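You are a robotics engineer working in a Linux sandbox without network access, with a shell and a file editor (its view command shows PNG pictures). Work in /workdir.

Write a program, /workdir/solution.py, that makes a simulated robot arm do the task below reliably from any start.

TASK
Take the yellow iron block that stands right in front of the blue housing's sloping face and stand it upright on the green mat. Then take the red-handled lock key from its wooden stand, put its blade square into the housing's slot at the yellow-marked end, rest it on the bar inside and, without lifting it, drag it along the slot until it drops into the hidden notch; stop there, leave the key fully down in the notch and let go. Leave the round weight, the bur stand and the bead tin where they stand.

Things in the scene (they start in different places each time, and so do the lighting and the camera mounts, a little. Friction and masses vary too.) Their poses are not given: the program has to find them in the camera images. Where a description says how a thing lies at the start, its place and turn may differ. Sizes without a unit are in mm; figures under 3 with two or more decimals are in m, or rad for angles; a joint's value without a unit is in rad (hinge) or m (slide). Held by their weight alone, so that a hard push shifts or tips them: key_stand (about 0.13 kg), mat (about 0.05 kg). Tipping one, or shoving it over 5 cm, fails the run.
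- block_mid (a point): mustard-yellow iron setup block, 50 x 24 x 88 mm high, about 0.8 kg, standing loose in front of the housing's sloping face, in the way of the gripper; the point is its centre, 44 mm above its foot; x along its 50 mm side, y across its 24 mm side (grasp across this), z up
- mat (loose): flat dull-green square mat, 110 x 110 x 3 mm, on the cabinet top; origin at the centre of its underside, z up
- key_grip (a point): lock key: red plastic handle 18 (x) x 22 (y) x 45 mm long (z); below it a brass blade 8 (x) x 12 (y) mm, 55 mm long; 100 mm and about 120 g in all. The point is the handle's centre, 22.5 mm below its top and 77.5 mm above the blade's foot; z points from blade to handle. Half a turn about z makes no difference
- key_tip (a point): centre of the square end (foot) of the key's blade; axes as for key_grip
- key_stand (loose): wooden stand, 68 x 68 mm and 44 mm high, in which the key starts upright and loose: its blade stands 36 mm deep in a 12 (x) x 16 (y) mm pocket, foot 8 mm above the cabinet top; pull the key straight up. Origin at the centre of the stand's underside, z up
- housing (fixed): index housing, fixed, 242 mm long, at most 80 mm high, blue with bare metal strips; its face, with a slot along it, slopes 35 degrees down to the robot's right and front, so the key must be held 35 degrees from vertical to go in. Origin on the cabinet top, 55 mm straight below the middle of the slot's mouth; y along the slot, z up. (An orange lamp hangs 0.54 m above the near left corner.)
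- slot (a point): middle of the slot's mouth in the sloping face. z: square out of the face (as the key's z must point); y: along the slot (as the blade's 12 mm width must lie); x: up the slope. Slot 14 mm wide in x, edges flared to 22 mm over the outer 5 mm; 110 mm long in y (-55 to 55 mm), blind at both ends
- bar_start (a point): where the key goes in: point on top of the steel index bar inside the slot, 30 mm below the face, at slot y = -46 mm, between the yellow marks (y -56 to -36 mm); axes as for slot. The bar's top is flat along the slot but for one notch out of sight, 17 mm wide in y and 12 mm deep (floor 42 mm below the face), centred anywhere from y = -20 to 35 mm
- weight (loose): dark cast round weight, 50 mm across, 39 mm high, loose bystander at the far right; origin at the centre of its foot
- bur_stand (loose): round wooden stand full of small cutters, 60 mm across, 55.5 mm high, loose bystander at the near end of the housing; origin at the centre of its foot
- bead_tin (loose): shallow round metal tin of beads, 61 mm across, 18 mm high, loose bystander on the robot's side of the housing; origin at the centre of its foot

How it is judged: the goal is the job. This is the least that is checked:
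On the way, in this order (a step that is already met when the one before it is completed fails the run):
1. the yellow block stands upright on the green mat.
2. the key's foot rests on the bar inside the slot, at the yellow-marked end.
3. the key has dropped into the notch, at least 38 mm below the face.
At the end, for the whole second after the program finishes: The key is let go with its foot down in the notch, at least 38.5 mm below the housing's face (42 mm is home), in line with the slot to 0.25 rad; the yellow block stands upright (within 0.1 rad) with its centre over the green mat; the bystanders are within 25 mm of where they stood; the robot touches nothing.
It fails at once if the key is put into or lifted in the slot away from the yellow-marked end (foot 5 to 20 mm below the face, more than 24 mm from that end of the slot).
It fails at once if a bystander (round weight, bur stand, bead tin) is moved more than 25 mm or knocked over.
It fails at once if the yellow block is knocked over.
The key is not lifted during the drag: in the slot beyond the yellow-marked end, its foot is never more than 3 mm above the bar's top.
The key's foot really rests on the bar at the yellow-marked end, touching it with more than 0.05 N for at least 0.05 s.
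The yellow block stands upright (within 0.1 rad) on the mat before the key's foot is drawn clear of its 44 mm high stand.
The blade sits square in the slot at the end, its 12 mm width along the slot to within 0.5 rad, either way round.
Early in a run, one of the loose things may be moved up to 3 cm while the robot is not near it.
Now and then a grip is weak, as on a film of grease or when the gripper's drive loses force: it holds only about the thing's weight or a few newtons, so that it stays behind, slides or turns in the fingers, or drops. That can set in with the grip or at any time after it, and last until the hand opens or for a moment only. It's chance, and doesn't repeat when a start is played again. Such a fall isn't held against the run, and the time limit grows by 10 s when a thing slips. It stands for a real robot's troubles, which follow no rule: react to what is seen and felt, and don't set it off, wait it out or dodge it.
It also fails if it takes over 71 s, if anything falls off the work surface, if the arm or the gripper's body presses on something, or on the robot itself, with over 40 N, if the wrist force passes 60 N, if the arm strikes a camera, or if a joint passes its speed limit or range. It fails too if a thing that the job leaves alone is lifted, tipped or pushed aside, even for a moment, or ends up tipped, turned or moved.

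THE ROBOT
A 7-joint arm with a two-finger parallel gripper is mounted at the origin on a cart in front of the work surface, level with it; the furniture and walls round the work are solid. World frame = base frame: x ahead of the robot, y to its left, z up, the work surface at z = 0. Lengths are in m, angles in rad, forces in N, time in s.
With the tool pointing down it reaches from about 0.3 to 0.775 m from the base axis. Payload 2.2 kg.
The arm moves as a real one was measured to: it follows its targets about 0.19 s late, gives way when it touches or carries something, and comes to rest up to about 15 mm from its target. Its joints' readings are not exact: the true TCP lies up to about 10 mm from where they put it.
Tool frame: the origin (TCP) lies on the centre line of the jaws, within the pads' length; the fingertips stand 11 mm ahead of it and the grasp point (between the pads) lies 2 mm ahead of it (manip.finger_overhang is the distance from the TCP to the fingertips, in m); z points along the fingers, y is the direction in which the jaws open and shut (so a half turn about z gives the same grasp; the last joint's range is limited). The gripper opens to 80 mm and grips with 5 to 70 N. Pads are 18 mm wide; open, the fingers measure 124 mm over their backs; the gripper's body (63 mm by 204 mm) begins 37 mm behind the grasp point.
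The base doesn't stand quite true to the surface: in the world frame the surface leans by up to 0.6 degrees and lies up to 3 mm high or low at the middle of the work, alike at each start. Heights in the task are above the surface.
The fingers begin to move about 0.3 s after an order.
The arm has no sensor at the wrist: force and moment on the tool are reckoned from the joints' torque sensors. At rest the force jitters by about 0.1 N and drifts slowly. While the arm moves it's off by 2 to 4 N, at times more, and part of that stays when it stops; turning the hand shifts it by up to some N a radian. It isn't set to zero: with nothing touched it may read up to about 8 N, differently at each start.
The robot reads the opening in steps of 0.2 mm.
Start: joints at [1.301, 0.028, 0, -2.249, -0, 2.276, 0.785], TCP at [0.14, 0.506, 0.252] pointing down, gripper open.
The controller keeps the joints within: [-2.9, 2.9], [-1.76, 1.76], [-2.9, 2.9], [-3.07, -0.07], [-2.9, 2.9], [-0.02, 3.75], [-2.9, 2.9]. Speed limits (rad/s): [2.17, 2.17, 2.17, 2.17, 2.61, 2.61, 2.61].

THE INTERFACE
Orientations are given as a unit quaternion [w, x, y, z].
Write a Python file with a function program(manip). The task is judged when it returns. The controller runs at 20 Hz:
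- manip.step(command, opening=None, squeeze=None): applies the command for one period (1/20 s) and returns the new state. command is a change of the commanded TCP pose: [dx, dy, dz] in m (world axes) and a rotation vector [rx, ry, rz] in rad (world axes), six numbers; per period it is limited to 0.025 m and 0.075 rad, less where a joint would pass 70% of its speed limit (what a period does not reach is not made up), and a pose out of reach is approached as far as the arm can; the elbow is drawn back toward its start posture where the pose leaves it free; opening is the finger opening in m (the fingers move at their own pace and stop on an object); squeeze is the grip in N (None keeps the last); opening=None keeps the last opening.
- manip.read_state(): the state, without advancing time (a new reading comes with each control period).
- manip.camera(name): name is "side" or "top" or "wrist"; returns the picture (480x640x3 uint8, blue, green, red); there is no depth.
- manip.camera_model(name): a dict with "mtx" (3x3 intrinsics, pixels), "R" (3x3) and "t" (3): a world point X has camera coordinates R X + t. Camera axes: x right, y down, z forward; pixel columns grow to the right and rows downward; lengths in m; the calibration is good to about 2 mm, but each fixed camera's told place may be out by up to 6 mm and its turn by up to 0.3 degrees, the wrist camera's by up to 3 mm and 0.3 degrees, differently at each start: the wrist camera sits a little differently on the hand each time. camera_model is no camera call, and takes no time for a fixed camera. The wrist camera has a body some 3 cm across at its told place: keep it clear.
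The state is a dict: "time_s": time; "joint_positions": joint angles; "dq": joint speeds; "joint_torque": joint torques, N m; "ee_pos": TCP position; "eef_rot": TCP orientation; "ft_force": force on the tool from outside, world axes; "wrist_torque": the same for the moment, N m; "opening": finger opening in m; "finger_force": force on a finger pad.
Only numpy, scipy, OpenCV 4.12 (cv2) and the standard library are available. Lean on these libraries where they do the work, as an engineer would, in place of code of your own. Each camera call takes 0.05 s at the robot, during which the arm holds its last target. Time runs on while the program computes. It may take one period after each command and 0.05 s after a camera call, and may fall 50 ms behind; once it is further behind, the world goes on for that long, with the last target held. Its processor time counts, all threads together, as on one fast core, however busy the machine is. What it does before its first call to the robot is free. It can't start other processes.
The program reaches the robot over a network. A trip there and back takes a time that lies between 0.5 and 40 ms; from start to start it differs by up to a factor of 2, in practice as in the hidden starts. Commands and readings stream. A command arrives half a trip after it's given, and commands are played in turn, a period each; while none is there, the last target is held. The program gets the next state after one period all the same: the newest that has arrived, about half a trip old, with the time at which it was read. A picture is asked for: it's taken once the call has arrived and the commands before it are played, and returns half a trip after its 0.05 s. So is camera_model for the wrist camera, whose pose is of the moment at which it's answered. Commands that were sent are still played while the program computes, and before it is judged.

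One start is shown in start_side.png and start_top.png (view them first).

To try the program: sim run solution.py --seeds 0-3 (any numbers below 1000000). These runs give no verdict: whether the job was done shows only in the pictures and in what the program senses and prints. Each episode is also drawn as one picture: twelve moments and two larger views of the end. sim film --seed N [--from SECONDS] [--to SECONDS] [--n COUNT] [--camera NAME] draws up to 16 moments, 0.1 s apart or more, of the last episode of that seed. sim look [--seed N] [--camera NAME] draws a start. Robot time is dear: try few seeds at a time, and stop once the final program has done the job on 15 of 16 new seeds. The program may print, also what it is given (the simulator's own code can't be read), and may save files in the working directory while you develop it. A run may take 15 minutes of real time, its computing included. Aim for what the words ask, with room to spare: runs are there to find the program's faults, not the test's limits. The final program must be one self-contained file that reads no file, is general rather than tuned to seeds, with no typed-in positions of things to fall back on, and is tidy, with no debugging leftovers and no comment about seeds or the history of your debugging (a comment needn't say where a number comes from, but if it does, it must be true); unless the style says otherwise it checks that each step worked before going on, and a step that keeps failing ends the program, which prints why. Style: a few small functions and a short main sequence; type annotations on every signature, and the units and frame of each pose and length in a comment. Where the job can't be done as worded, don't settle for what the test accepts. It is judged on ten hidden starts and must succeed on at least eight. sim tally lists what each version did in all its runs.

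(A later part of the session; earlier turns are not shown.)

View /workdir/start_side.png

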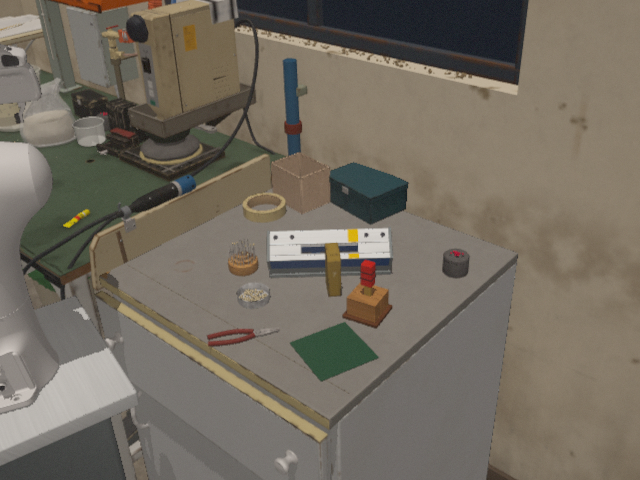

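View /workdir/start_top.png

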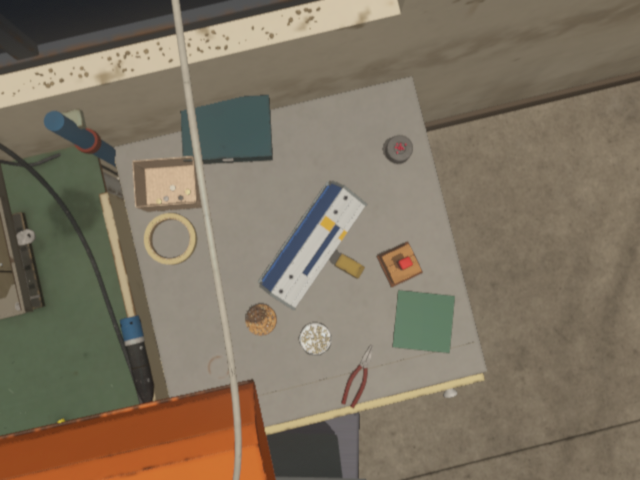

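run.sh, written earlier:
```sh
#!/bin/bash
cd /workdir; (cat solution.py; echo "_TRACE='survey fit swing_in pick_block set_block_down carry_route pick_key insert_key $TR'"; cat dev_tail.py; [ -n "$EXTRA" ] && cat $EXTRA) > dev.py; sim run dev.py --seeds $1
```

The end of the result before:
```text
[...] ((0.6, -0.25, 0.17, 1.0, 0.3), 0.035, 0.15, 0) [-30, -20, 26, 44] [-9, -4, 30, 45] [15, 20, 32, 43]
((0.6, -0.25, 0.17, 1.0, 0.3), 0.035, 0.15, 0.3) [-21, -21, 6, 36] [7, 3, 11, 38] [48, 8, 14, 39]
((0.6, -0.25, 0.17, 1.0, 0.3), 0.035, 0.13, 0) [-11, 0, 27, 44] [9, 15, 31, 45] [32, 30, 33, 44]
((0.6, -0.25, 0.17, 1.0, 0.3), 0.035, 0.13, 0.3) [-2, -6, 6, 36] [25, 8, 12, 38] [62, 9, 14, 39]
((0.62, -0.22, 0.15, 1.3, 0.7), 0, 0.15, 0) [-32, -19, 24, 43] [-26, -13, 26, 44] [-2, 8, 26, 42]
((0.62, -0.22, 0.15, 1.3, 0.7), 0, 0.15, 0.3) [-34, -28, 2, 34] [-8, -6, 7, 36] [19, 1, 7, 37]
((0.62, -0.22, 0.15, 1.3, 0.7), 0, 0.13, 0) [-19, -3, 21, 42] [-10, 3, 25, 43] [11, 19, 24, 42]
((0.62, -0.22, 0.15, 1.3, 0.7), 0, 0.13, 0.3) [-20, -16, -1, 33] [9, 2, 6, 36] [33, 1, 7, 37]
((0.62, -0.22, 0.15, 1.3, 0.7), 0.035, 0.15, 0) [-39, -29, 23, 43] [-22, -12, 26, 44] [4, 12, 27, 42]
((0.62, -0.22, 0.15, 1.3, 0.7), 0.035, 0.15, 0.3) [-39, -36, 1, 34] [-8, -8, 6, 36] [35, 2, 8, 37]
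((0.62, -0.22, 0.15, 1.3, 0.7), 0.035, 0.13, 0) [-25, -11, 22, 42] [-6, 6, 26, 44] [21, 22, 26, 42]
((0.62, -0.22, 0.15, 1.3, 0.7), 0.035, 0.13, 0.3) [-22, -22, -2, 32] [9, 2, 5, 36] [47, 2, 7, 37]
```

```bash
cd /workdir && cat solution.py
```

```bash
cd /workdir && ls; cat run.sh dev_tail.py summ.py lg.py o.py ev.py; cat kin.py; sim tally
```

```text
"""Stand the yellow block on the mat, then seat the lock key in the housing's hidden notch.

Units are m, rad, N and s unless a comment says mm or pixels. A pose is a 4x4 matrix in the
world (base) frame unless a comment names another frame. Object frames are the task's.
"""
import itertools
from collections import deque
from contextlib import suppress
from dataclasses import dataclass
from typing import Any, Sequence

import cv2
import numpy as np
from scipy.optimize import least_squares
from scipy.spatial import ConvexHull
from scipy.spatial.transform import Rotation, Slerp

Array = np.ndarray
Pose = np.ndarray


class Failure(Exception):
    """A step did not work; the message says why."""


class BadGrip(Failure):
    """The grasp missed or slipped: let go, look and grasp again."""


@dataclass
class Scene:
    """Latest known world poses."""
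    slot: Pose
    block: Pose  # centre of its foot
    mat: Pose
    key: Pose    # key_grip


# ---------------------------------------------------------------- geometry

def pose(position: Sequence[float] = (0, 0, 0), **turns: float) -> Pose:
    """A shift (m) followed by turns (rad) about the named moving axes, in the order given."""
    result = np.eye(4)
    result[:3, 3] = position
    for axis, angle in turns.items():
        result[:3, :3] = result[:3, :3] @ Rotation.from_euler(axis, angle).as_matrix()
    return result


def hand(position: Sequence[float], azimuth: float, lean: float = 0.0) -> Pose:
    """TCP pose with level jaws; the fingers point down, and by `lean` toward `azimuth`."""
    return pose(position, z=azimuth, y=-lean, x=np.pi)


def raised(start: Pose, height: float) -> Pose:
    """`start` shifted up by `height` (m, world z)."""
    return pose((0, 0, height)) @ start


def difference(a: Pose, b: Pose) -> Array:
    """Shift (m) and rotation vector (rad), in world axes, that take `b` to `a`."""
    return np.r_[a[:3, 3] - b[:3, 3], Rotation.from_matrix(a[:3, :3] @ b[:3, :3].T).as_rotvec()]


def relative(frame: Pose, other: Pose) -> Pose:
    """`other` expressed in `frame`."""
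    return np.linalg.inv(frame) @ other


def heading(vector: Array) -> float:
    """Azimuth (rad) of a world vector."""
    return float(np.arctan2(vector[1], vector[0]))


def nearest_half_turn(azimuth: float, wanted: float) -> float:
    """`azimuth` plus the number of half turns that brings it closest to `wanted` (rad)."""
    return azimuth + np.pi * round((wanted - azimuth) / np.pi)


def box(x: Sequence[float], y: Sequence[float], z: Sequence[float]) -> Array:
    """Corners (m) of a box whose bounds are given in mm."""
    return np.array(list(itertools.product(x, y, z))) / 1000


def placed(frame: Pose, points: Array) -> Array:
    """`points` (m, in `frame`) in the parent frame."""
    return points @ frame[:3, :3].T + frame[:3, 3]


# A shape is a list of (colour, corners of a convex part); bounds in mm, in the thing's frame.
Shape = list[tuple[str, Array]]
BLOCK: Shape = [("yellow", np.vstack([box((-25, 25), (-12, 12), (0, 78)),  # origin: foot
                                      box((-15, 25), (-12, 12), (88,))]))]
MAT: Shape = [("green", box((-55, 55), (-55, 55), (0, 3)))]
MARKS: Shape = [("yellow", box((11.5, 38.5), (-56, -36), (0,))),  # slot frame
                ("yellow", box((-21.5, -11.5), (-56, -36), (0,)))]
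HANDLE: Shape = [("red", np.vstack([box((-9, 9), (-9, 9), (-20.5, 20.5)),  # key_grip frame
                                    box((-7, 7), (-11, 11), (-20.5, 20.5)),
                                    box((-7, 7), (-9, 9), (-22.5, 22.5))]))]

SLOPE = np.radians(35)         # of the housing's face
SLOT_HEIGHT = 0.055            # m, slot origin above the surface
KEY_HEIGHT = 0.0855            # m, key_grip above the surface while the key is in its stand
FOOT = pose((0, 0, -0.0775))   # key_tip in the key_grip frame
ENTRY_Y = -0.0445              # m, slot frame: where the blade goes in, between the marks
BAR_Z, NOTCH_Z = -0.030, -0.042  # m, slot frame


# ---------------------------------------------------------------- vision

COLOURS = {  # OpenCV HSV ranges
    "yellow": [((15, 90, 25), (32, 255, 255))],
    "red": [((0, 110, 35), (4, 255, 255)), ((174, 110, 35), (180, 255, 255))],
    "wood": [((6, 100, 40), (15, 255, 255))],
    "green": [((45, 28, 15), (82, 255, 255))],
    "blue": [((100, 70, 30), (122, 255, 255))],
}
WORK_AREA = box((300, 820), (-400, 170), (0,))  # searched in the top picture; world frame


class View:
    """One picture with its camera model."""

    def __init__(self, manip: Any, camera: str) -> None:
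        model = manip.camera_model(camera)
        self.hsv = cv2.cvtColor(manip.camera(camera), cv2.COLOR_BGR2HSV)
        self.world = np.vstack([np.c_[model["R"], model["t"]], (0, 0, 0, 1)])  # in the camera frame
        self.matrix = model["mtx"] @ self.world[:3]

    def outline(self, points: Array) -> Array:
        """Convex outline (pixels) of world points."""
        image = points @ self.matrix[:, :3].T + self.matrix[:, 3]
        pixels = image[:, :2] / image[:, 2:]
        return pixels[cv2.convexHull(pixels.astype(np.float32), returnPoints=False)[:, 0]]

    def on_plane(self, pixels: Array, height: float) -> Array:
        """World points (m) at z = `height` that are seen at `pixels`."""
        plane = np.c_[self.matrix[:, :2], self.matrix[:, 2:] @ (height, 1)]
        flat = cv2.perspectiveTransform(pixels.reshape(-1, 1, 2).astype(float), np.linalg.inv(plane))
        return np.c_[flat[:, 0], np.full(len(flat), height)]

    def mask(self, colour: str) -> Array:
        """Pixels of a colour, with thin gaps (such as the handle's ribs) closed."""
        found = np.bitwise_or.reduce([cv2.inRange(self.hsv, *span) for span in COLOURS[colour]])
        size = 7 if colour == "red" else 3
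        return cv2.morphologyEx(found, cv2.MORPH_CLOSE, np.ones((size, size), np.uint8))

    def blobs(self, colour: str, region: Array) -> list[Array]:
        """Contours (pixels) of a colour, largest first, centred within the world `region`."""
        border = self.outline(region).astype(np.float32)
        contours = cv2.findContours(self.mask(colour), cv2.RETR_EXTERNAL, cv2.CHAIN_APPROX_NONE)[0]
        inside = [c[:, 0] for c in contours if cv2.contourArea(c) > 15
                  and cv2.pointPolygonTest(border, tuple(c[:, 0].mean(0)), False) > 0]
        return sorted(inside, key=cv2.contourArea, reverse=True)


def outside(outline: Array, pixels: Array) -> Array:
    """Signed distance (pixels) of a blob's edge pixels from a convex outline."""
    edges = np.roll(outline, -1, 0) - outline
    normals = edges[:, ::-1] * (1, -1) / np.linalg.norm(edges, axis=1, keepdims=True)
    return (pixels @ normals.T - (outline * normals).sum(1)).max(1) + 0.5


def edge_pixels(view: View, colour: str, part: Array, reach: float) -> Array:
    """Edge of the blob that best matches `part` (world corners), at most `reach` (m) from it."""
    expected = view.outline(part).astype(np.float32)
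    region = (part[:, None] + reach * box(*[(-1000, 1000)] * 3)).reshape(-1, 3)
    blobs = [b for b in view.blobs(colour, region)
             if cv2.contourArea(b) > 0.15 * cv2.contourArea(expected)]
    if not blobs:
        raise Failure(f"nothing {colour} is seen where it is expected")
    blob = min(blobs, key=lambda b: np.linalg.norm(b.mean(0) - expected.mean(0)))
    blob = blob[((blob > 0) & (blob < (639, 450))).all(1)]  # the hand may cover the last rows
    return blob[::len(blob) // 200 + 1].astype(float)


def fit(view: View, shape: Shape, guess: Pose, free: str, reach: float,
        turns: Sequence[float] = (0.0,)) -> Pose:
    """Pose at which `shape` has the outline seen in `view`.

    `free` names what may change in the thing's own frame: shifts "xyz" and turns "XYZ".
    The search starts from `guess` turned about its z by each of `turns` (rad).
    """
    edges = [edge_pixels(view, colour, placed(guess, part), reach) for colour, part in shape]
    axes = ["xyzXYZ".index(axis) for axis in free]

    def moved(start: Pose, values: Array) -> Pose:
        twist = np.zeros(6)
        twist[axes] = values
        change = pose(twist[:3] / 1000)  # the unknowns are in mm and 0.02 rad
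        change[:3, :3] = cv2.Rodrigues(twist[3:] / 50)[0]
        return start @ change

    def misfit(values: Array, start: Pose) -> Array:
        frame = moved(start, values)
        return np.concatenate([outside(view.outline(placed(frame, part)), pixels)
                               for (_, part), pixels in zip(shape, edges)])

    results = []
    for start in (guess @ pose(z=turn) for turn in turns):
        values = np.ones(len(axes))
        for loss in ("soft_l1", "cauchy"):
            result = least_squares(misfit, values, loss=loss, args=(start,), ftol=1e-4, max_nfev=30)
            values = result.x
        results.append((result.cost, np.median(np.abs(result.fun)), moved(start, values)))
    _, error, best = min(results, key=lambda r: r[0])
    if error > 2.5:  # pixels
        raise Failure(f"the {shape[0][0]} thing does not have the expected outline")
    return best


def level_frame(slot: Pose) -> Pose:
    """The housing's frame: below the slot on the surface, x toward the back, z up."""
    return pose((*slot[:2, 3], 0), z=heading(slot[:3, 0]))


def find_slot(top: View) -> Pose:
    """Rough slot pose from the housing's blue back and the yellow mark beside it."""
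    blue, yellow = top.blobs("blue", WORK_AREA), top.blobs("yellow", WORK_AREA)
    if not blue or not yellow:
        raise Failure("the housing is not seen")
    back = top.on_plane(blue[0], SLOT_HEIGHT)
    mark = min((top.on_plane(b.mean(0), 0.069)[0] for b in yellow),  # the upper mark's height
               key=lambda p: np.linalg.norm(p - back.mean(0)))
    along = cv2.fitLine(back[:, :2].astype(np.float32), cv2.DIST_L2, 0, 0.01, 0.01)[:2, 0]
    azimuth = nearest_half_turn(heading(along) + np.pi / 2, np.pi / 2)  # the face looks right
    guess = pose(mark, z=azimuth, y=-SLOPE) @ pose(-MARKS[0][1].mean(0))
    return fit(top, MARKS[:1], guess, "xy", 0.01)


def survey(top: View) -> Scene:
    """Rough poses of everything from the top camera; the key's turn is left for a close look."""
    slot = find_slot(top)
    housing = level_frame(slot)
    blocks = top.blobs("yellow", placed(housing, box((-150, -45), (-90, 90), (60,))))
    mats = top.blobs("green", placed(housing, box((-500, -50), (-330, 330), (0,))))
    wood = cv2.blur(top.mask("wood"), (35, 35))
    reds = top.blobs("red", WORK_AREA)
    if not (blocks and mats and reds):
        raise Failure("the block, the mat or the key is not seen")
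    handle = max((b.mean(0) for b in reds), key=lambda p: wood[int(p[1]), int(p[0])])
    block = pose((*top.on_plane(blocks[0].mean(0), 0.05)[0, :2], 0), z=heading(slot[:3, 0]))
    mat = pose(top.on_plane(mats[0].mean(0), 0)[0])
    return Scene(slot, fit(top, BLOCK, block, "xyZ", 0.02),
                 fit(top, MAT, mat, "xyZ", 0.02, (0, np.pi / 4)),
                 pose(top.on_plane(handle, KEY_HEIGHT)[0]))


# ---------------------------------------------------------------- arm

PERIOD = 0.05
OPEN = 0.05  # m, finger opening around block and key
LINKS = [(0, 0.333, 0), (0, 0, -1), (0, 0.316, 1), (0.0825, 0, 1), (-0.0825, 0.384, -1),
         (0, 0, 1), (0.088, 0, 1)]  # modified DH: a (m), d (m), alpha (quarter turns)
FLANGE = 0.101  # m behind the TCP
# Springs and friction, fitted to logged motion of the arm.
JOINT_SPRINGS = np.diag([31, 42, 29, 23, 36, 24, 5])            # N m/rad
FLANGE_SPRINGS = np.diag([406, 406, 406, 8.3, 8.3, 8.3])        # N/m, N m/rad
FRICTION = np.array([0.68, 1.03, 0.76, 0.53, 1.15, 0.59, 0.14])  # N m
POSTURE_JOINTS = np.array([0, 1, 1, 1, 1, 1, 0])                # those the controller draws back


def jacobian(joints: Array, point: Array) -> Array:
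    """6x7 world-frame Jacobian of the hand at the world `point` (m)."""
    origin, frame, origins, axes = np.zeros(3), np.eye(3), [], []
    for (a, d, alpha), angle in zip(LINKS, joints):
        frame = frame @ cv2.Rodrigues(np.array([alpha * np.pi / 2, 0, 0]))[0]
        origin = origin + frame @ (a, 0, d)
        frame = frame @ cv2.Rodrigues(np.array([0, 0, angle]))[0]
        origins.append(origin)
        axes.append(frame[:, 2])
    return np.c_[np.cross(axes, point - origins), axes].T


def slip(now: Pose, before: Pose) -> float:
    """How far (m) a held thing has shifted between the pads; a turn counts at a 40 mm arm."""
    change = difference(now, before)
    return float(np.linalg.norm(change[[0, 2, 4]] * (1, 1, 0.04)))


class Arm:
    """Makes the TCP follow a reference pose in spite of the arm's lag, give and friction."""

    def __init__(self, manip: Any) -> None:
        self.manip = manip
        self.state = manip.read_state()
        self.posture = self.state["joint_positions"].copy()
        self.ref = self.tcp
        self.mount = View(manip, "wrist").world @ self.tcp  # TCP in the wrist camera's frame
        self.past = deque([self.ref] * 6, maxlen=6)  # recent references, oldest first
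        self.offset = np.zeros(6)                    # what the command now adds to the reference
        self.push = np.zeros(3)                      # N, world: force to exert at the TCP
        self.slack = np.zeros(3)                     # world unit vector along which it may give way
        self.least_width = self.least_grip = 0.0     # m, N: below these a held thing is lost

    @property
    def tcp(self) -> Pose:
        """Measured TCP pose."""
        result = pose(self.state["ee_pos"])
        result[:3, :3] = Rotation.from_quat(self.state["eef_rot"], scalar_first=True).as_matrix()
        return result

    def step(self, ref: Pose, **grip: float) -> None:
        """One period toward `ref`. Fails if a held thing is being lost."""
        tcp, joints = self.tcp, self.state["joint_positions"]
        late = np.array([difference(old, tcp) for old in list(self.past)[:4]])
        error = np.clip(0, late.min(0), late.max(0))  # the part that lag does not explain
        error[:3] -= self.slack * (self.slack @ error[:3])
        motion = difference(ref, self.ref)
        at_tcp = jacobian(joints, tcp[:3, 3])
        at_flange = jacobian(joints, tcp[:3, 3] - FLANGE * tcp[:3, 2])
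        drift = 0.1 * POSTURE_JOINTS * (self.posture - joints)
        wanted = drift + np.linalg.pinv(at_tcp) @ (4 * motion + error - at_tcp @ drift)
        torque = 0.85 * FRICTION * np.clip(wanted / 0.003, -1, 1) + at_tcp[:3].T @ self.push
        stiffness = JOINT_SPRINGS + at_flange.T @ FLANGE_SPRINGS @ at_flange
        offset = at_tcp @ np.linalg.solve(stiffness, torque) + 0.4 * error
        self.state = self.manip.step(motion + offset - self.offset + 0.07 * error, **grip)
        self.ref, self.offset = ref, offset
        self.past.append(ref)
        if self.least_width and self.state["opening"] < self.least_width:
            self.least_width = self.least_grip = 0.0
            raise BadGrip("it has slipped out of the fingers")
< truncated lines 323-393 >
...l grip and return the one at which the fingers stop."""
        readings = []
        while len(readings) < 10 or (np.ptp(readings[-3:]) > 0.0005 and len(readings) < 40):
            self.step(self.ref, opening=opening, squeeze=70.0)
            readings.append(self.state["opening"])
        return readings[-1]

    def grasp(self, width: float, least_grip: float = 0.0) -> None:
        """Close on a thing of `width` (m) that needs `least_grip` (N) from then on."""
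        reached = self.fingers(0.0)
        if abs(reached - width) > 0.0025:
            raise BadGrip(f"the fingers closed to {reached * 1000:.0f} mm, not {width * 1000:.0f} mm")
        self.least_width, self.least_grip = reached - 0.004, least_grip

    def release(self) -> None:
        """Take the load off the hand, then open it."""
        self.least_width = self.least_grip = 0.0
        self.give_way()
        self.exert(np.zeros(3), 4)
        self.fingers(OPEN)
        self.slack = np.zeros(3)


def swing_in(arm: Arm) -> None:
    """Bring the arm to the work with its elbow out to the right, clear of the lamp.

    With the elbow up, the forearm would hit the lamp over most of the work. The arm passes the
    lamp folded, then leans the hand while it unfolds. That leaves joint 2 negative, a posture
    in which the controller itself keeps the elbow out.
    """
    route = [  # radius (m) and bearing from the base, height (m), hand azimuth and lean
        (0.33, 1.1, 0.19, 1.2, 0), (0.32, 0.5, 0.19, 0.9, 0), (0.33, -0.1, 0.19, 0.8, 0.15),
        (0.40, -0.6, 0.18, 0.6, 0.6), (0.58, -0.46, 0.18, 0.9, 0.6), (0.60, -0.25, 0.17, 1.0, 0.3)]
    arm.move(*(hand((r * np.cos(bearing), r * np.sin(bearing), z), azimuth, lean)
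               for r, bearing, z, azimuth, lean in route), tolerance=0.02)
    check_elbow(arm)


def check_elbow(arm: Arm) -> None:
    """Fail unless the elbow is out to the right."""
    joints = arm.state["joint_positions"]
    if joints[1] > -0.1 or joints[2] > -0.9:
        raise Failure("the elbow is not out to the right, so the forearm would hit the lamp")


# ---------------------------------------------------------------- block

DOWN = np.array([0.0, 0.0, -1.0])
ATTEMPTS = 4
HOVER = 0.15          # m, TCP height for a close look; the fingers clear everything
AZIMUTH = 1.0         # rad, the hand stays within a quarter turn of this: joint 7 stays in range
BLOCK_GRIP = 0.075    # m, TCP above the block's foot; the hand's body then clears the key
BLOCK_WEIGHT = 8.0    # N
CARRY = 0.030         # m, the foot's height in transit: above the bead tin, yet a short fall
KEEP_OFF = 0.100      # m, between the carried block's centre and the key


def find_block(arm: Arm, scene: Scene) -> bool:
    """Measure the upright block from above; tells whether it stands well inside the mat."""
    azimuth = nearest_half_turn(heading(scene.block[:3, 0]), AZIMUTH)
    arm.move(hand((*scene.block[:2, 3], HOVER), azimuth), tolerance=0.004, opening=OPEN)
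    view = arm.look()
    scene.block = fit(view, BLOCK, scene.block, "xyzZ", 0.05, (0, np.pi))
    if np.linalg.norm(scene.block[:2, 3] - scene.mat[:2, 3]) > 0.06:
        return False
    scene.mat = fit(view, MAT, pose((0, 0, scene.block[2, 3] - scene.mat[2, 3])) @ scene.mat, "xyZ", 0.04)
    return np.abs(relative(scene.mat, scene.block)[:2, 3]).max() < 0.03


def lift_block(arm: Arm, block: Pose) -> None:
    """Grasp the block across its 24 mm side and lift it to the carrying height."""
    azimuth = nearest_half_turn(heading(block[:3, 0]), heading(arm.ref[:3, 0]))
    grasp = hand(block[:3, 3] + (0, 0, BLOCK_GRIP), azimuth)
    arm.move(raised(grasp, 0.04), speed=0.15, tolerance=0.005)
    arm.move(grasp, speed=0.1)
    arm.grasp(0.024, least_grip=45.0)
    arm.exert(-BLOCK_WEIGHT * DOWN, 3)
    arm.move(raised(grasp, CARRY), speed=0.08, tolerance=0.004)
    arm.check_grip(BLOCK, relative(grasp, block), 0.008)


def carry_route(start: Array, goal: Array, key: Array, slot: Pose) -> Array:
    """Shortest way (m, world xy) round the key stand that keeps off the housing and far side."""
    radius = min(KEEP_OFF, *(0.95 * np.linalg.norm(end - key) for end in (start, goal)))
    if np.linalg.norm(np.linspace(start, goal, 30) - key, axis=1).min() > radius:
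        return np.array([start, goal])
    angles = np.linspace(0, 2 * np.pi, 16, endpoint=False)
    points = np.vstack([start, goal, key + radius * np.c_[np.cos(angles), np.sin(angles)]])
    hull = list(ConvexHull(points).vertices)
    hull = hull[hull.index(0):] + hull[:hull.index(0)]
    split = hull.index(1)

    def cost(route: Array) -> float:
        toward_housing = ((route - start) @ level_frame(slot)[:2, 0]).max()
        beyond = route[:, 0].max() - max(start[0], goal[0])
        return np.linalg.norm(np.diff(route, axis=0), axis=1).sum() + 10 * (toward_housing + beyond)

    return min(points[hull[:split + 1]], points[[0] + hull[:split - 1:-1]], key=cost)


def carry_block(arm: Arm, scene: Scene) -> None:
    """Carry the held block low to the mat, a little beyond its middle as seen from the housing."""
    side = arm.look("side")  # mat or key may have been moved since the survey
    with suppress(Failure):
        scene.mat = fit(side, MAT, scene.mat, "xyZ", 0.04)
    with suppress(Failure):
        scene.key = fit(side, HANDLE, scene.key, "xy", 0.04)
    away = -0.01 * level_frame(scene.slot)[:2, 0]
    start, height = arm.ref[:2, 3] + away, arm.ref[2, 3]
    goal, key = scene.mat[:2, 3] + away, scene.key[:2, 3]
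    # The block travels lengthwise, unless that could put the hand's long side over the key.
    azimuth = heading(key - goal if np.linalg.norm(key - goal) < 0.15 else goal - start)
    route = carry_route(start, goal, key, scene.slot)
    along = np.r_[0, np.cumsum(np.linalg.norm(np.diff(route, axis=0), axis=1))]
    azimuths = np.interp(along, (0, min(along[-1], 0.15)),
                         (heading(arm.ref[:3, 0]), nearest_half_turn(azimuth, AZIMUTH)))
    arm.move(*(hand((*point, height), a) for point, a in zip(route, azimuths)),
             speed=0.13, tolerance=0.006)
    with suppress(Failure):
        scene.mat = fit(arm.look(), MAT, scene.mat, "xyZ", 0.04)
    arm.move(pose((*(scene.mat[:2, 3] + away - goal), 0)) @ arm.ref, speed=0.1, tolerance=0.006)


def put_block_down(arm: Arm) -> None:
    """Lower the block until it stands, if it is still between the fingers, and let go."""
    arm.least_grip = 0.0
    if arm.least_width:
        with suppress(BadGrip):
            arm.touch(DOWN, CARRY + 0.015, 2.0)
    arm.release()


def move_block(arm: Arm, scene: Scene) -> None:
    """Stand the block on the mat, trying again until it is seen there."""
    for attempts_left in range(ATTEMPTS, -1, -1):
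        if find_block(arm, scene):
            return
        if not attempts_left:
            raise Failure("the block could not be brought to the mat")
        try:
            lift_block(arm, scene.block)
            carry_block(arm, scene)
        except BadGrip as reason:
            print(f"block: {reason}")
        put_block_down(arm)
        scene.block = pose((*arm.tcp[:2, 3], 0), z=heading(arm.tcp[:3, 0]))


# ---------------------------------------------------------------- key

KEY_LEAN = np.radians(8)   # the hand leans this much more than the key: the forearm stays low
GRASP = hand((0, 0, 0), 0, KEY_LEAN)  # TCP in the key_grip frame
MAX_LEAN = 1.0             # rad; leaning further, the hand could touch the block on the mat
KEY_SLIP = 0.004           # m, a shift in the fingers that counts as a slip
PRESS = 11.0               # N, with which the key bears on the bar


def tcp_for(slot: Pose, held: Pose, foot: Sequence[float]) -> Pose:
    """TCP pose that puts the foot of the key (`held`: TCP frame) at `foot` (m, slot frame).

    The key is square to the face unless it has turned too far in the fingers to allow that.
    """
    tcp_from_foot = np.linalg.inv(held @ FOOT)
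    lean = np.arccos(-(slot @ tcp_from_foot)[2, 2])
    return slot @ pose(foot, y=max(lean - MAX_LEAN, 0)) @ tcp_from_foot


def foot_of(slot: Pose, key: Pose) -> Array:
    """The key's foot (m) in the slot frame."""
    return relative(slot, key @ FOOT)[:3, 3]


def grasp_key(arm: Arm, key: Pose) -> Pose:
    """Grasp the handle across its 22 mm side; returns the key's pose in the TCP frame."""
    arm.move(key @ GRASP, speed=0.08, tolerance=0.0015)
    arm.grasp(0.022)
    return arm.in_hand(arm.look(), HANDLE, np.linalg.inv(GRASP))


def draw_key(arm: Arm, scene: Scene) -> Pose:
    """Draw the key straight up out of its stand; returns its pose in the TCP frame."""
    for _ in range(ATTEMPTS):
        arm.move(hand((*scene.key[:2, 3], HOVER), AZIMUTH, KEY_LEAN), tolerance=0.005)
        key = fit(arm.look(), HANDLE, scene.key, "xyzZ", 0.04, np.arange(4) * np.pi / 4)
        key = pose(key[:3, 3], z=nearest_half_turn(heading(key[:3, 0]), AZIMUTH))
        arm.move(raised(key, 0.045) @ GRASP, speed=0.1, tolerance=0.003)
        key = scene.key = fit(arm.look(), HANDLE, key, "xyzZ", 0.02)
        try:
            held = grasp_key(arm, key)
            arm.move(raised(key, 0.022) @ GRASP, speed=0.07, tolerance=0.006)  # still in the pocket
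            arm.check_grip(HANDLE, held, KEY_SLIP)
            arm.move(raised(key, 0.105) @ GRASP, speed=0.12, tolerance=np.inf)
            return held
        except BadGrip as reason:
            print(f"key: {reason}")
            arm.release()
            arm.move(raised(key, 0.05) @ GRASP, speed=0.1, tolerance=np.inf)
    raise Failure("the key could not be drawn from its stand")


def aim_at_entry(arm: Arm, slot: Pose, held: Pose) -> Pose:
    """Hold the foot just above the entry, following the key if it shifts in the fingers."""
    for _ in range(ATTEMPTS):
        arm.move(tcp_for(slot, held, (0, ENTRY_Y, 0.008)), speed=0.08, tolerance=0.0015)
        before, held = held, arm.in_hand(arm.look(), HANDLE, held)
        if slip(held @ FOOT, before @ FOOT) < 0.003:
            break
    return held


def enter_slot(arm: Arm, scene: Scene, held: Pose) -> Pose:
    """Rest the key on the bar at the marked end; returns its pose in the TCP frame before that."""
    check_elbow(arm)
    # From beside the entry, both marks are in plain view.
    arm.move(tcp_for(scene.slot, held, (-0.015, -0.01, 0.075)),
             tcp_for(scene.slot, held, (-0.015, -0.01, 0.025)), tolerance=0.003)
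    view = arm.look()
    scene.slot = fit(view, MARKS, scene.slot, "xyzZ", 0.02)
    held = arm.in_hand(view, HANDLE, held)
    for _ in range(ATTEMPTS):
        aimed = held = aim_at_entry(arm, scene.slot, held)
        resistance = arm.touch(-scene.slot[:3, 2], 0.07, PRESS)
        with suppress(Failure):
            held = arm.in_hand(arm.look(), HANDLE, held)
        if resistance > PRESS / 5 and foot_of(scene.slot, arm.tcp @ held)[2] < BAR_Z + 0.008:
            return aimed
        print("key: the blade has not reached the bar")
        arm.exert(np.zeros(3), 4)
        arm.slack = np.zeros(3)
        arm.move(pose(0.025 * scene.slot[:3, 2]) @ arm.ref, speed=0.08, tolerance=np.inf)
    raise Failure("the blade could not be put into the slot")


def drag_until_drop(arm: Arm, slot: Pose, held: Pose, end: float) -> bool:
    """Drag the key toward slot y = `end` (m); tells whether the hand sank on the way."""
    start = foot_of(slot, arm.ref @ held)[1]
    stride = np.copysign(0.016 * PERIOD, end - start)
    depths = [foot_of(slot, arm.tcp @ held)[2]]
    for _ in np.arange(start, end, stride):
        arm.step(pose(slot[:3, 1] * stride) @ arm.ref)
        depths.append(foot_of(slot, arm.tcp @ held)[2])
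        if depths[-1] < np.median(depths[-15:]) - 0.0012:
            return True
    return False


def seat_key(arm: Arm, scene: Scene, held: Pose) -> None:
    """Drag the key along the bar, bearing on it, and press it home where it drops."""
    arm.check_grip(HANDLE, held, KEY_SLIP)
    if relative(scene.slot, arm.tcp @ held)[2, 2] < np.cos(0.08):
        raise BadGrip("it sits askew in the fingers")
    _, y, z = foot_of(scene.slot, arm.tcp @ held)
    if y < -0.032:  # short of any notch, so on the bar: touch gives its depth better than sight
        scene.slot = scene.slot @ pose((0, 0, z - BAR_Z))
    slot = scene.slot
    for end in (0.044, 0.044, -0.028, -0.028):  # m, slot y: just past where the notch can be
        if foot_of(slot, arm.tcp @ held)[2] > BAR_Z - 0.003 and not drag_until_drop(arm, slot, held, end):
            continue
        y = foot_of(slot, arm.tcp @ held)[1]
        arm.step(tcp_for(slot, held, (0, y, BAR_Z - 0.005)))
        arm.exert(arm.push, 6)
        arm.move(tcp_for(slot, held, (0, foot_of(slot, arm.tcp @ held)[1], NOTCH_Z)), tolerance=np.inf)
        arm.check_grip(HANDLE, held, KEY_SLIP)
        if foot_of(slot, arm.tcp @ held)[2] < NOTCH_Z + 0.0025:
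            return
        arm.give_way()
    raise Failure("the key did not drop into the notch")


def regrasp_in_slot(arm: Arm, scene: Scene) -> Pose:
    """Grasp the key where it leans in the slot, bear on it and square it up again."""
    held = grasp_key(arm, scene.key)
    arm.touch(-scene.slot[:3, 2], 0.0, PRESS)
    square = tcp_for(scene.slot, held, (0, *foot_of(scene.slot, arm.tcp @ held)[1:]))
    arm.move(square, speed=0.03, tolerance=0.003)
    return held


def let_go_in_slot(arm: Arm, scene: Scene) -> bool:
    """Open the hand and measure the key; tells whether it is down in the notch."""
    centred = np.linalg.inv(GRASP)
    x, y, z = foot_of(scene.slot, arm.tcp @ centred)
    if z > 0.02 or abs(x) > 0.025 or abs(y) > 0.06:
        raise Failure("the key was dropped on the way to the slot")
    arm.release()
    arm.move(tcp_for(scene.slot, centred, (0, y, BAR_Z)), speed=0.08, tolerance=0.003)
    scene.key = fit(arm.look(), HANDLE, arm.tcp @ centred, "xyzY", 0.03)
    _, y, z = foot_of(scene.slot, scene.key)
    return y > -0.032 and z < (BAR_Z + NOTCH_Z) / 2


def lock(arm: Arm, scene: Scene) -> None:
    """Put the key into the slot and leave it in the notch, grasping again after a slip."""
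    held = draw_key(arm, scene)
    for attempt in range(ATTEMPTS):
        try:
            held = regrasp_in_slot(arm, scene) if attempt else enter_slot(arm, scene, held)
            seat_key(arm, scene, held)
        except BadGrip as reason:
            print(f"key: {reason}")
        if let_go_in_slot(arm, scene):
            arm.move(arm.ref @ pose((0, 0, -0.05)), speed=0.1, tolerance=0.005)
            return
    raise Failure("the key could not be left in the notch")


def program(manip: Any) -> None:
    """Do the job, or print why it was given up."""
    try:
        arm = Arm(manip)
        scene = survey(arm.look("top"))
        swing_in(arm)
        move_block(arm, scene)
        lock(arm, scene)
        print("done: the block is on the mat and the key is in the notch")
    except Failure as reason:
        print(f"stopped: {reason}")
```

```text
c.py
cap.py
d
dev.py
dev_tail.py
dyn.py
e1.py
e2.py
e3.py
e4.py
e5.py
ev.py
f.py
g.py
idn.py
kin.py
lg.py
o.py
pics
plant.py
r1.txt
r2.txt
run.sh
s.png
solution.py
start_side.png
start_top.png
summ.py
t.png
t0.png
t1.png
tune.py
tune2.py
u.py
v.py
vis.py
w.png
w0.png
w1.png
z.png
#!/bin/bash
cd /workdir; (cat solution.py; echo "_TRACE='swing_in find_block carry_block put_block_down aim_at_entry draw_key enter_slot drag_until_drop seat_key $TR'"; cat dev_tail.py; [ -n "$EXTRA" ] && cat $EXTRA) > dev.py; sim run dev.py --seeds $1

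# ---- development logging ----
import os as _os, pickle as _pk
_program = program
class _Spy:
    def __init__(s, m):
        s.m = m; s.finger_overhang = m.finger_overhang; s.models = {}
        q = m.camera_model('top')['t']; s.f = open('/workdir/d/run_%s.pkl' % ('%.5f' % q[0])[-5:], 'wb'); print('LOG', s.f.name)
    def rec(s, *a): _pk.dump(a, s.f); s.f.flush()
    def read_state(s): return s.m.read_state()
    def step(s, c, **k):
        st = s.m.step(c, **k); s.rec('step', st, np.array(c), k, _ARM[0].ref if _ARM else None); return st
    def camera_model(s, n): s.models[n] = s.m.camera_model(n); return s.models[n]
    def camera(s, n):
        im = s.m.camera(n); s.rec('pic', s.m.read_state(), n, im, s.models[n]); return im
_ARM = []
_init = Arm.__init__
def _i(self, m): _init(self, m); _ARM.append(self)
Arm.__init__ = _i
np.set_printoptions(precision=4, suppress=True, linewidth=200)
def _brief(r):
    if isinstance(r, np.ndarray) and r.shape == (4, 4): return '%s %s' % ((r[:3, 3] * 1000).round(1), Rotation.from_matrix(r[:3, :3]).as_euler('ZYX', degrees=True).round(1))
    if isinstance(r, tuple): return ' | '.join(map(_brief, r))
    return str(r)
def _trace(name):
    f = globals()[name]
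    def g(*a, **k):
        try: r = f(*a, **k)
        except Failure as e:
            print('%5.1f' % (_ARM[0].state['time_s'] if _ARM else 0), name, 'RAISED', e); raise
        print('%5.1f' % (_ARM[0].state['time_s'] if _ARM else 0), name, _brief(r)); return r
    globals()[name] = g
for _n in _TRACE.split():
    if _n in globals(): _trace(_n)
for _n in ('touch', 'in_hand'):
    globals()['_' + _n] = getattr(Arm, _n); _trace('_' + _n); setattr(Arm, _n, globals()['_' + _n])
_fo = foot_of
def foot_of(slot, key):
    r = _fo(slot, key)
    import sys
    n = sys._getframe(1).f_code.co_name
    if n != 'drag_until_drop': print('%5.1f' % _ARM[0].state['time_s'], 'foot', n, (r * 1000).round(1))
    return r
def program(manip):
    _program(_Spy(manip))
import sys,re,lg,kin,numpy as np
t=open(sys.argv[1]).read()
for blk in re.split(r'\n(?=seed \d+: )',t):
    m=re.search(r'run_(\d+)',blk)
    if not m:print(blk[:600]);continue
    L=[r for r in lg.load(m[1]) if r[0]=='step'];c=[(kin.clear(r[1]['joint_positions']).min(),r[1]['time_s']) for r in L[100::4]]
    Q=np.array([r[1]['joint_positions'] for r in L[100:]])
    print(blk.split('\n')[0],m[1],re.search(r'\{.*\}',blk)[0],'lamp %.0f@%.0f'%(min(c)[0]*1000,min(c)[1]),'j2max %.2f j3max %.2f j1max %.2f j7 %.1f %.1f'%(Q[:,1].max(),Q[:,2].max(),Q[:,0].max(),Q[:,6].min(),Q[:,6].max()))
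    ls=blk.split('\n');ft=[l.split(None,3)[3] for l in ls if ' foot ' in l]
    print('     touch',[l.split()[-1][:4] for l in ls if '_touch' in l],'entry',ft[:1],'seat',ft[-3:-2],'final',ft[-1:])
    for l in ls:
        if re.search(r'RAISED|stopped|block:|key:|done|Error',l):print('    ',l.strip())
import pickle,sys,cv2,numpy as np,solution as S
from scipy.spatial.transform import Rotation as Ro
np.set_printoptions(precision=1,suppress=True,linewidth=200)
def load(n):
    f=open(f'd/run_{n}.pkl','rb');o=[]
    try:
        while 1:o.append(pickle.load(f))
    except Exception:return o
def tcp(s):
    T=S.pose(s['ee_pos']);T[:3,:3]=Ro.from_quat(s['eef_rot'],scalar_first=True).as_matrix();return T
class M:
    def __init__(s,r):s.r=r
    def camera(s,n):return s.r[3]
    def camera_model(s,n):return s.r[4]
def pics(n):return [r for r in load(n) if r[0]=='pic']
if __name__=='__main__':
    L=load(sys.argv[1])
    if sys.argv[2]=='p':
        a,b=map(float,sys.argv[3:5]) if len(sys.argv)>3 else (0.5,99)
        P=[cv2.putText(r[3].copy(),'%.1f'%r[1]['time_s'],(5,25),0,.9,(0,255,255),2) for r in L if r[0]=='pic' and a<=r[1]['time_s']<=b]
        while len(P)%4:P.append(P[0]*0)
        cv2.imwrite('t.png',cv2.resize(np.vstack([np.hstack(P[k:k+4]) for k in range(0,len(P),4)]),None,fx=.7,fy=.7,interpolation=cv2.INTER_AREA))
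    else:
        a,b,k=map(float,sys.argv[2:5])
        for r in [r for r in L if r[0]=='step' and a<=r[1]['time_s']<=b][::int(k)]:
            s=r[1];print('%.2f'%s['time_s'],s['ee_pos']*1000,'err',S.difference(r[4],tcp(s))*1000,'F',s['ft_force'],'op %.1f %.1f'%(s['opening']*1000,s['finger_force']))
from kin import *
from multiprocessing import Pool
import itertools
np.set_printoptions(precision=2,suppress=True,linewidth=200)
def ev(a):
  end,off,z,lean=a;o=[]
  for b,az in [((.51,.04),.65),((.51,.04),1.1),((.54,.04),1.45)]:
    r=[(0.33, 1.1, 0.19, 1.2, 0), (0.32, 0.5, 0.19, 0.9, 0), (0.33, -0.1, 0.19, 0.8, 0.15),(0.40, -0.6, 0.18, 0.6, 0.6), (0.58, -0.46, 0.18, 0.9, 0.6), end]
    Q,l=run(REST.copy(),[(pol(*x[:3]),tool(*x[3:])) for x in r],4,v=.25,w=.9);q=Q[-1];c=[]
    P=lambda z,d=0:np.array([b[0]-d*np.cos(az),b[1]-d*np.sin(az),z])
    for ps,hold,v in [([(P(z,off),tool(az,lean))],8,.25),([(P(.105),tool(az,0))],4,.15),([(P(.078),tool(az,0))],28,.1),([(P(.108),tool(az,0))],8,.08)]:
        Q,l=run(q,ps,hold,v=v,w=.9);q=Q[-1];c.append(round(1000*min(clear(x).min() for x in Q[::2])))
    o.append(c)
  return a,*o
with Pool(4) as p:
    for r in p.map(ev,list(itertools.product([(0.60, -0.25, 0.17, 1.0, 0.3),(.62,-.22,.15,1.3,.7)],[0,.035],[.15,.13],[0,.3]))):print(*r)
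from lg import *
import glob
f=lambda T:np.r_[T[:3,3]*1000,Ro.from_matrix(T[:3,:3]).as_euler('ZYX',degrees=True)[1]]
class A(S.Arm):
    def __init__(s):pass
for n in sys.argv[1:]:
    L=load(n);P=[r for r in L if r[0]=='pic' and r[2]=='wrist'];a=A();a.mount=S.View(M(P[0]),'wrist').world@tcp(P[0][1]);print(n)
    for r in P:
        op=r[1]['opening'];v=S.View(M(r),'wrist');o=[]
        if .0235<op<.025:
            for g in (S.pose((0,0,.075),x=np.pi),S.pose((0,0,.075),x=np.pi,z=np.pi))[:1]:
                try:o.append(f(a.in_hand(v,S.BLOCK,g)))
                except S.Failure as e:o.append(e)
        elif .021<op<.0235:
            for sh in (S.HANDLE,S.KEY)[:1+(tcp(r[1])[2,2]>-.9)]:
                try:h=a.in_hand(v,sh,np.linalg.inv(S.GRASP));o+=[f(h),f(h@S.FOOT)[:3]]
                except S.Failure as e:o.append(e)
        if o:print('  %.1f'%r[1]['time_s'],*o)
import numpy as np
from scipy.spatial.transform import Rotation as Ro
from scipy.optimize import least_squares
DH=[(0,.333,0),(0,0,-np.pi/2),(0,.316,np.pi/2),(.0825,0,np.pi/2),(-.0825,.384,-np.pi/2),(0,0,np.pi/2),(.088,0,np.pi/2)]
def frames(q):
    T=np.eye(4);F=[]
    for (a,d,al),t in zip(DH,q):
        c,s,ca,sa=np.cos(t),np.sin(t),np.cos(al),np.sin(al)
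        T=T@np.array([[c,-s,0,a],[s*ca,c*ca,-sa,-d*sa],[s*sa,c*sa,ca,d*ca],[0,0,0,1]]);F.append(T)
    E=np.eye(4);E[:3,:3]=Ro.from_euler('z',-np.pi/4).as_matrix();E[2,3]=.107+.1012
    F.append(T@E);return F
LO=np.array([-2.9,-1.76,-2.9,-3.07,-2.9,-.02,-2.9]);HI=np.array([2.9,1.76,2.9,-.07,2.9,3.75,2.9])
def ik(p,R,j3=0,q0=(-.3,.3,0,-2.2,0,2.4,.785)):
    def f(x):
        q=np.insert(x,2,j3);T=frames(q)[-1]
        return np.r_[T[:3,3]-p,.3*Ro.from_matrix(T[:3,:3]@R.T).as_rotvec()]
    r=least_squares(f,np.delete(q0,2));return np.insert(r.x,2,j3),np.linalg.norm(r.fun)
CAPS=[(2,(0,0,-.22),(0,0,-.07),.06),(3,(0,0,-.06),(0,0,.06),.06),(4,(0,0,-.31),(0,0,-.21),.06),(4,(0,.08,-.2),(0,.08,-.06),.03),(4,(0,.03,-.24),(0,.08,-.16),.04),(4,(0,.08,0),(0,.03,0),.05),(5,(0,0,-.07),(0,0,.01),.05),(6,(0,0,-.06),(0,0,.08),.045)]
c=np.array([.407,.021]);u=np.array([-.247,.969]);v=np.array([-.969,-.247])
def clear(q):
    F=frames(q);o=[]
    for i,a,b,r in CAPS:
        P=np.linspace(a,b,8)@F[i][:3,:3].T+F[i][:3,3]
        A=np.c_[(P[:,:2]-c)@u,(P[:,:2]-c)@v,P[:,2]]
        lo=np.array([0,0,.536]);hi=np.array([1.1,.176,.621])
        d=np.maximum(lo-A,A-hi);o.append((np.linalg.norm(np.maximum(d,0),axis=1)+np.minimum(d.max(1),0)).min()-r)
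    return np.array(o)
REST=np.array([1.301,.028,0,-2.249,0,2.276,.785])
def jac(F):
    p=F[-1][:3,3];return np.array([np.r_[np.cross(f[:3,2],p-f[:3,3]),f[:3,2]] for f in F[:7]]).T
def ctl(q,P,R,k=.04,w=np.array([0,1,1,1,1,1,1.]),it=2):
    for i in range(it):
        F=frames(q);J=jac(F);T=F[-1]
        e=np.r_[P-T[:3,3],Ro.from_matrix(R@T[:3,:3].T).as_rotvec()]
        Ji=np.linalg.pinv(J);q=q+Ji@e
        if i==0:q=q+(np.eye(7)-Ji@J)@(k*w*(REST-q))
    return q
W=np.array([0,1,1,1,1,1,0.])
def eq(p,R,q0=None):
    q=np.array([np.arctan2(p[1],p[0])-.3,.4,0.1,-2.1,.3,2.4,.785]) if q0 is None else q0.copy()
    for i in range(60):
        F=frames(q);J=jac(F);T=F[-1]
        e=np.r_[p-T[:3,3],Ro.from_matrix(R@T[:3,:3].T).as_rotvec()]
        Ji=np.linalg.pinv(J);d=Ji@e+(np.eye(7)-Ji@J)@(.6*W*(REST-q));q=q+d/max(1,np.abs(d).max()/.3)
        if np.abs(d).max()<1e-3:break
    return q
def tool(az,tilt,side=0):
    return (Ro.from_euler('z',az)*Ro.from_euler('y',-tilt)*Ro.from_euler('x',np.pi+side)).as_matrix()
VL=np.array([2.17]*4+[2.61]*3)*.7/20
def stepq(q,d,k=.03,margin=.15,lam=1e-4):
    F=frames(q);T=F[-1];P=T[:3,3]+d[:3];R=Ro.from_rotvec(d[3:]).as_matrix()@T[:3,:3]
    q1=q.copy()
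    for i in range(3):
        if i:F=frames(q1)
        J=jac(F);T=F[-1]
        e=np.r_[P-T[:3,3],Ro.from_matrix(R@T[:3,:3].T).as_rotvec()]
        Ji=J.T@np.linalg.inv(J@J.T+lam*np.eye(6));dq=Ji@e
        if i==0:
            n=np.linalg.svd(J)[2][-1];pull=n*(n@(k*W*(REST-q1)))
            if not (q1[3]<LO[3]+margin and pull[3]<0): dq=dq+pull
        q1=np.clip(q1+dq,LO,HI)
    return q+(q1-q)/max(1,np.abs((q1-q)/VL).max())
from scipy.spatial.transform import Slerp
def path(poses,v=.4,w=1.1):
    P=np.array([p for p,R in poses]);R=Ro.from_matrix([R for p,R in poses])
    T=np.r_[0,np.cumsum(np.maximum(np.linalg.norm(np.diff(P,axis=0),axis=1)/v,(R[1:]*R[:-1].inv()).magnitude()/w)+1e-6)]
    n=int(T[-1]*20)+1;r=np.convolve(np.r_[np.ones(n)/n],np.ones(6)/6);u=np.minimum(np.cumsum(r),1)*T[-1]
    return np.array([np.interp(u,T,P[:,i]) for i in range(3)]).T,Slerp(T,R)(u).as_matrix()
def run(q,poses,hold=0,k=.03,m=.22,**kw):
    T=frames(q)[-1];P,R=path([(T[:3,3],T[:3,:3])]+poses,**kw);o=[];lost=0
    for p,r in list(zip(P,R))+[(P[-1],R[-1])]*hold:
        T=frames(q)[-1];d=np.r_[p-T[:3,3],Ro.from_matrix(r@T[:3,:3].T).as_rotvec()]
        q1=stepq(q,d,k,m);lost=max(lost,np.abs((q1-q)/VL).max());q=q1;o.append(q)
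    return np.array(o),lost
def pol(r,a,z):return np.array([r*np.cos(a),r*np.sin(a),z])
version 1, cap.py: 12 runs, on seeds 0-11; peak wrist force 0 N, highest fall 0 mm, largest shift of a thing to be left alone 0 mm
version 2, e1.py: 1 runs, on seeds 0; peak wrist force 1 N, highest fall 0 mm, largest shift of a thing to be left alone 0 mm
version 3, e2.py: 1 runs, on seeds 0; peak wrist force 1 N, highest fall 0 mm, largest shift of a thing to be left alone 0 mm
version 4, e3.py: 1 runs, on seeds 0; peak wrist force 1 N, highest fall 0 mm, largest shift of a thing to be left alone 0 mm
version 5, e4.py: 1 runs, on seeds 1; peak wrist force 1 N, highest fall 0 mm, largest shift of a thing to be left alone 0 mm
version 6, e5.py: 2 runs, on seeds 0-1; peak wrist force 3 N, highest fall 0 mm, largest shift of a thing to be left alone 0 mm
version 7, dev.py: 1 runs, on seeds 1; peak wrist force 12 N, highest fall 0 mm, largest shift of a thing to be left alone 3 mm
version 8, dev.py: 1 runs, on seeds 1; peak wrist force 8 N, highest fall 0 mm, largest shift of a thing to be left alone 1 mm
version 9, dev.py: 2 runs, on seeds 0-1; peak wrist force 13 N, highest fall 2 mm, largest shift of a thing to be left alone 1 mm
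version 10, dev.py: 2 runs, on seeds 0,2; peak wrist force 17 N, highest fall 0 mm, largest shift of a thing to be left alone 1 mm
version 11, dev.py: 8 runs, on seeds 3-10; peak wrist force 15 N, highest fall 94 mm, largest shift of a thing to be left alone 1 mm
version 12, dev.py: 8 runs, on seeds 4-5,9,11-15; peak wrist force 17 N, highest fall 0 mm, largest shift of a thing to be left alone 0 mm
The program as it stands hasn't run.
```

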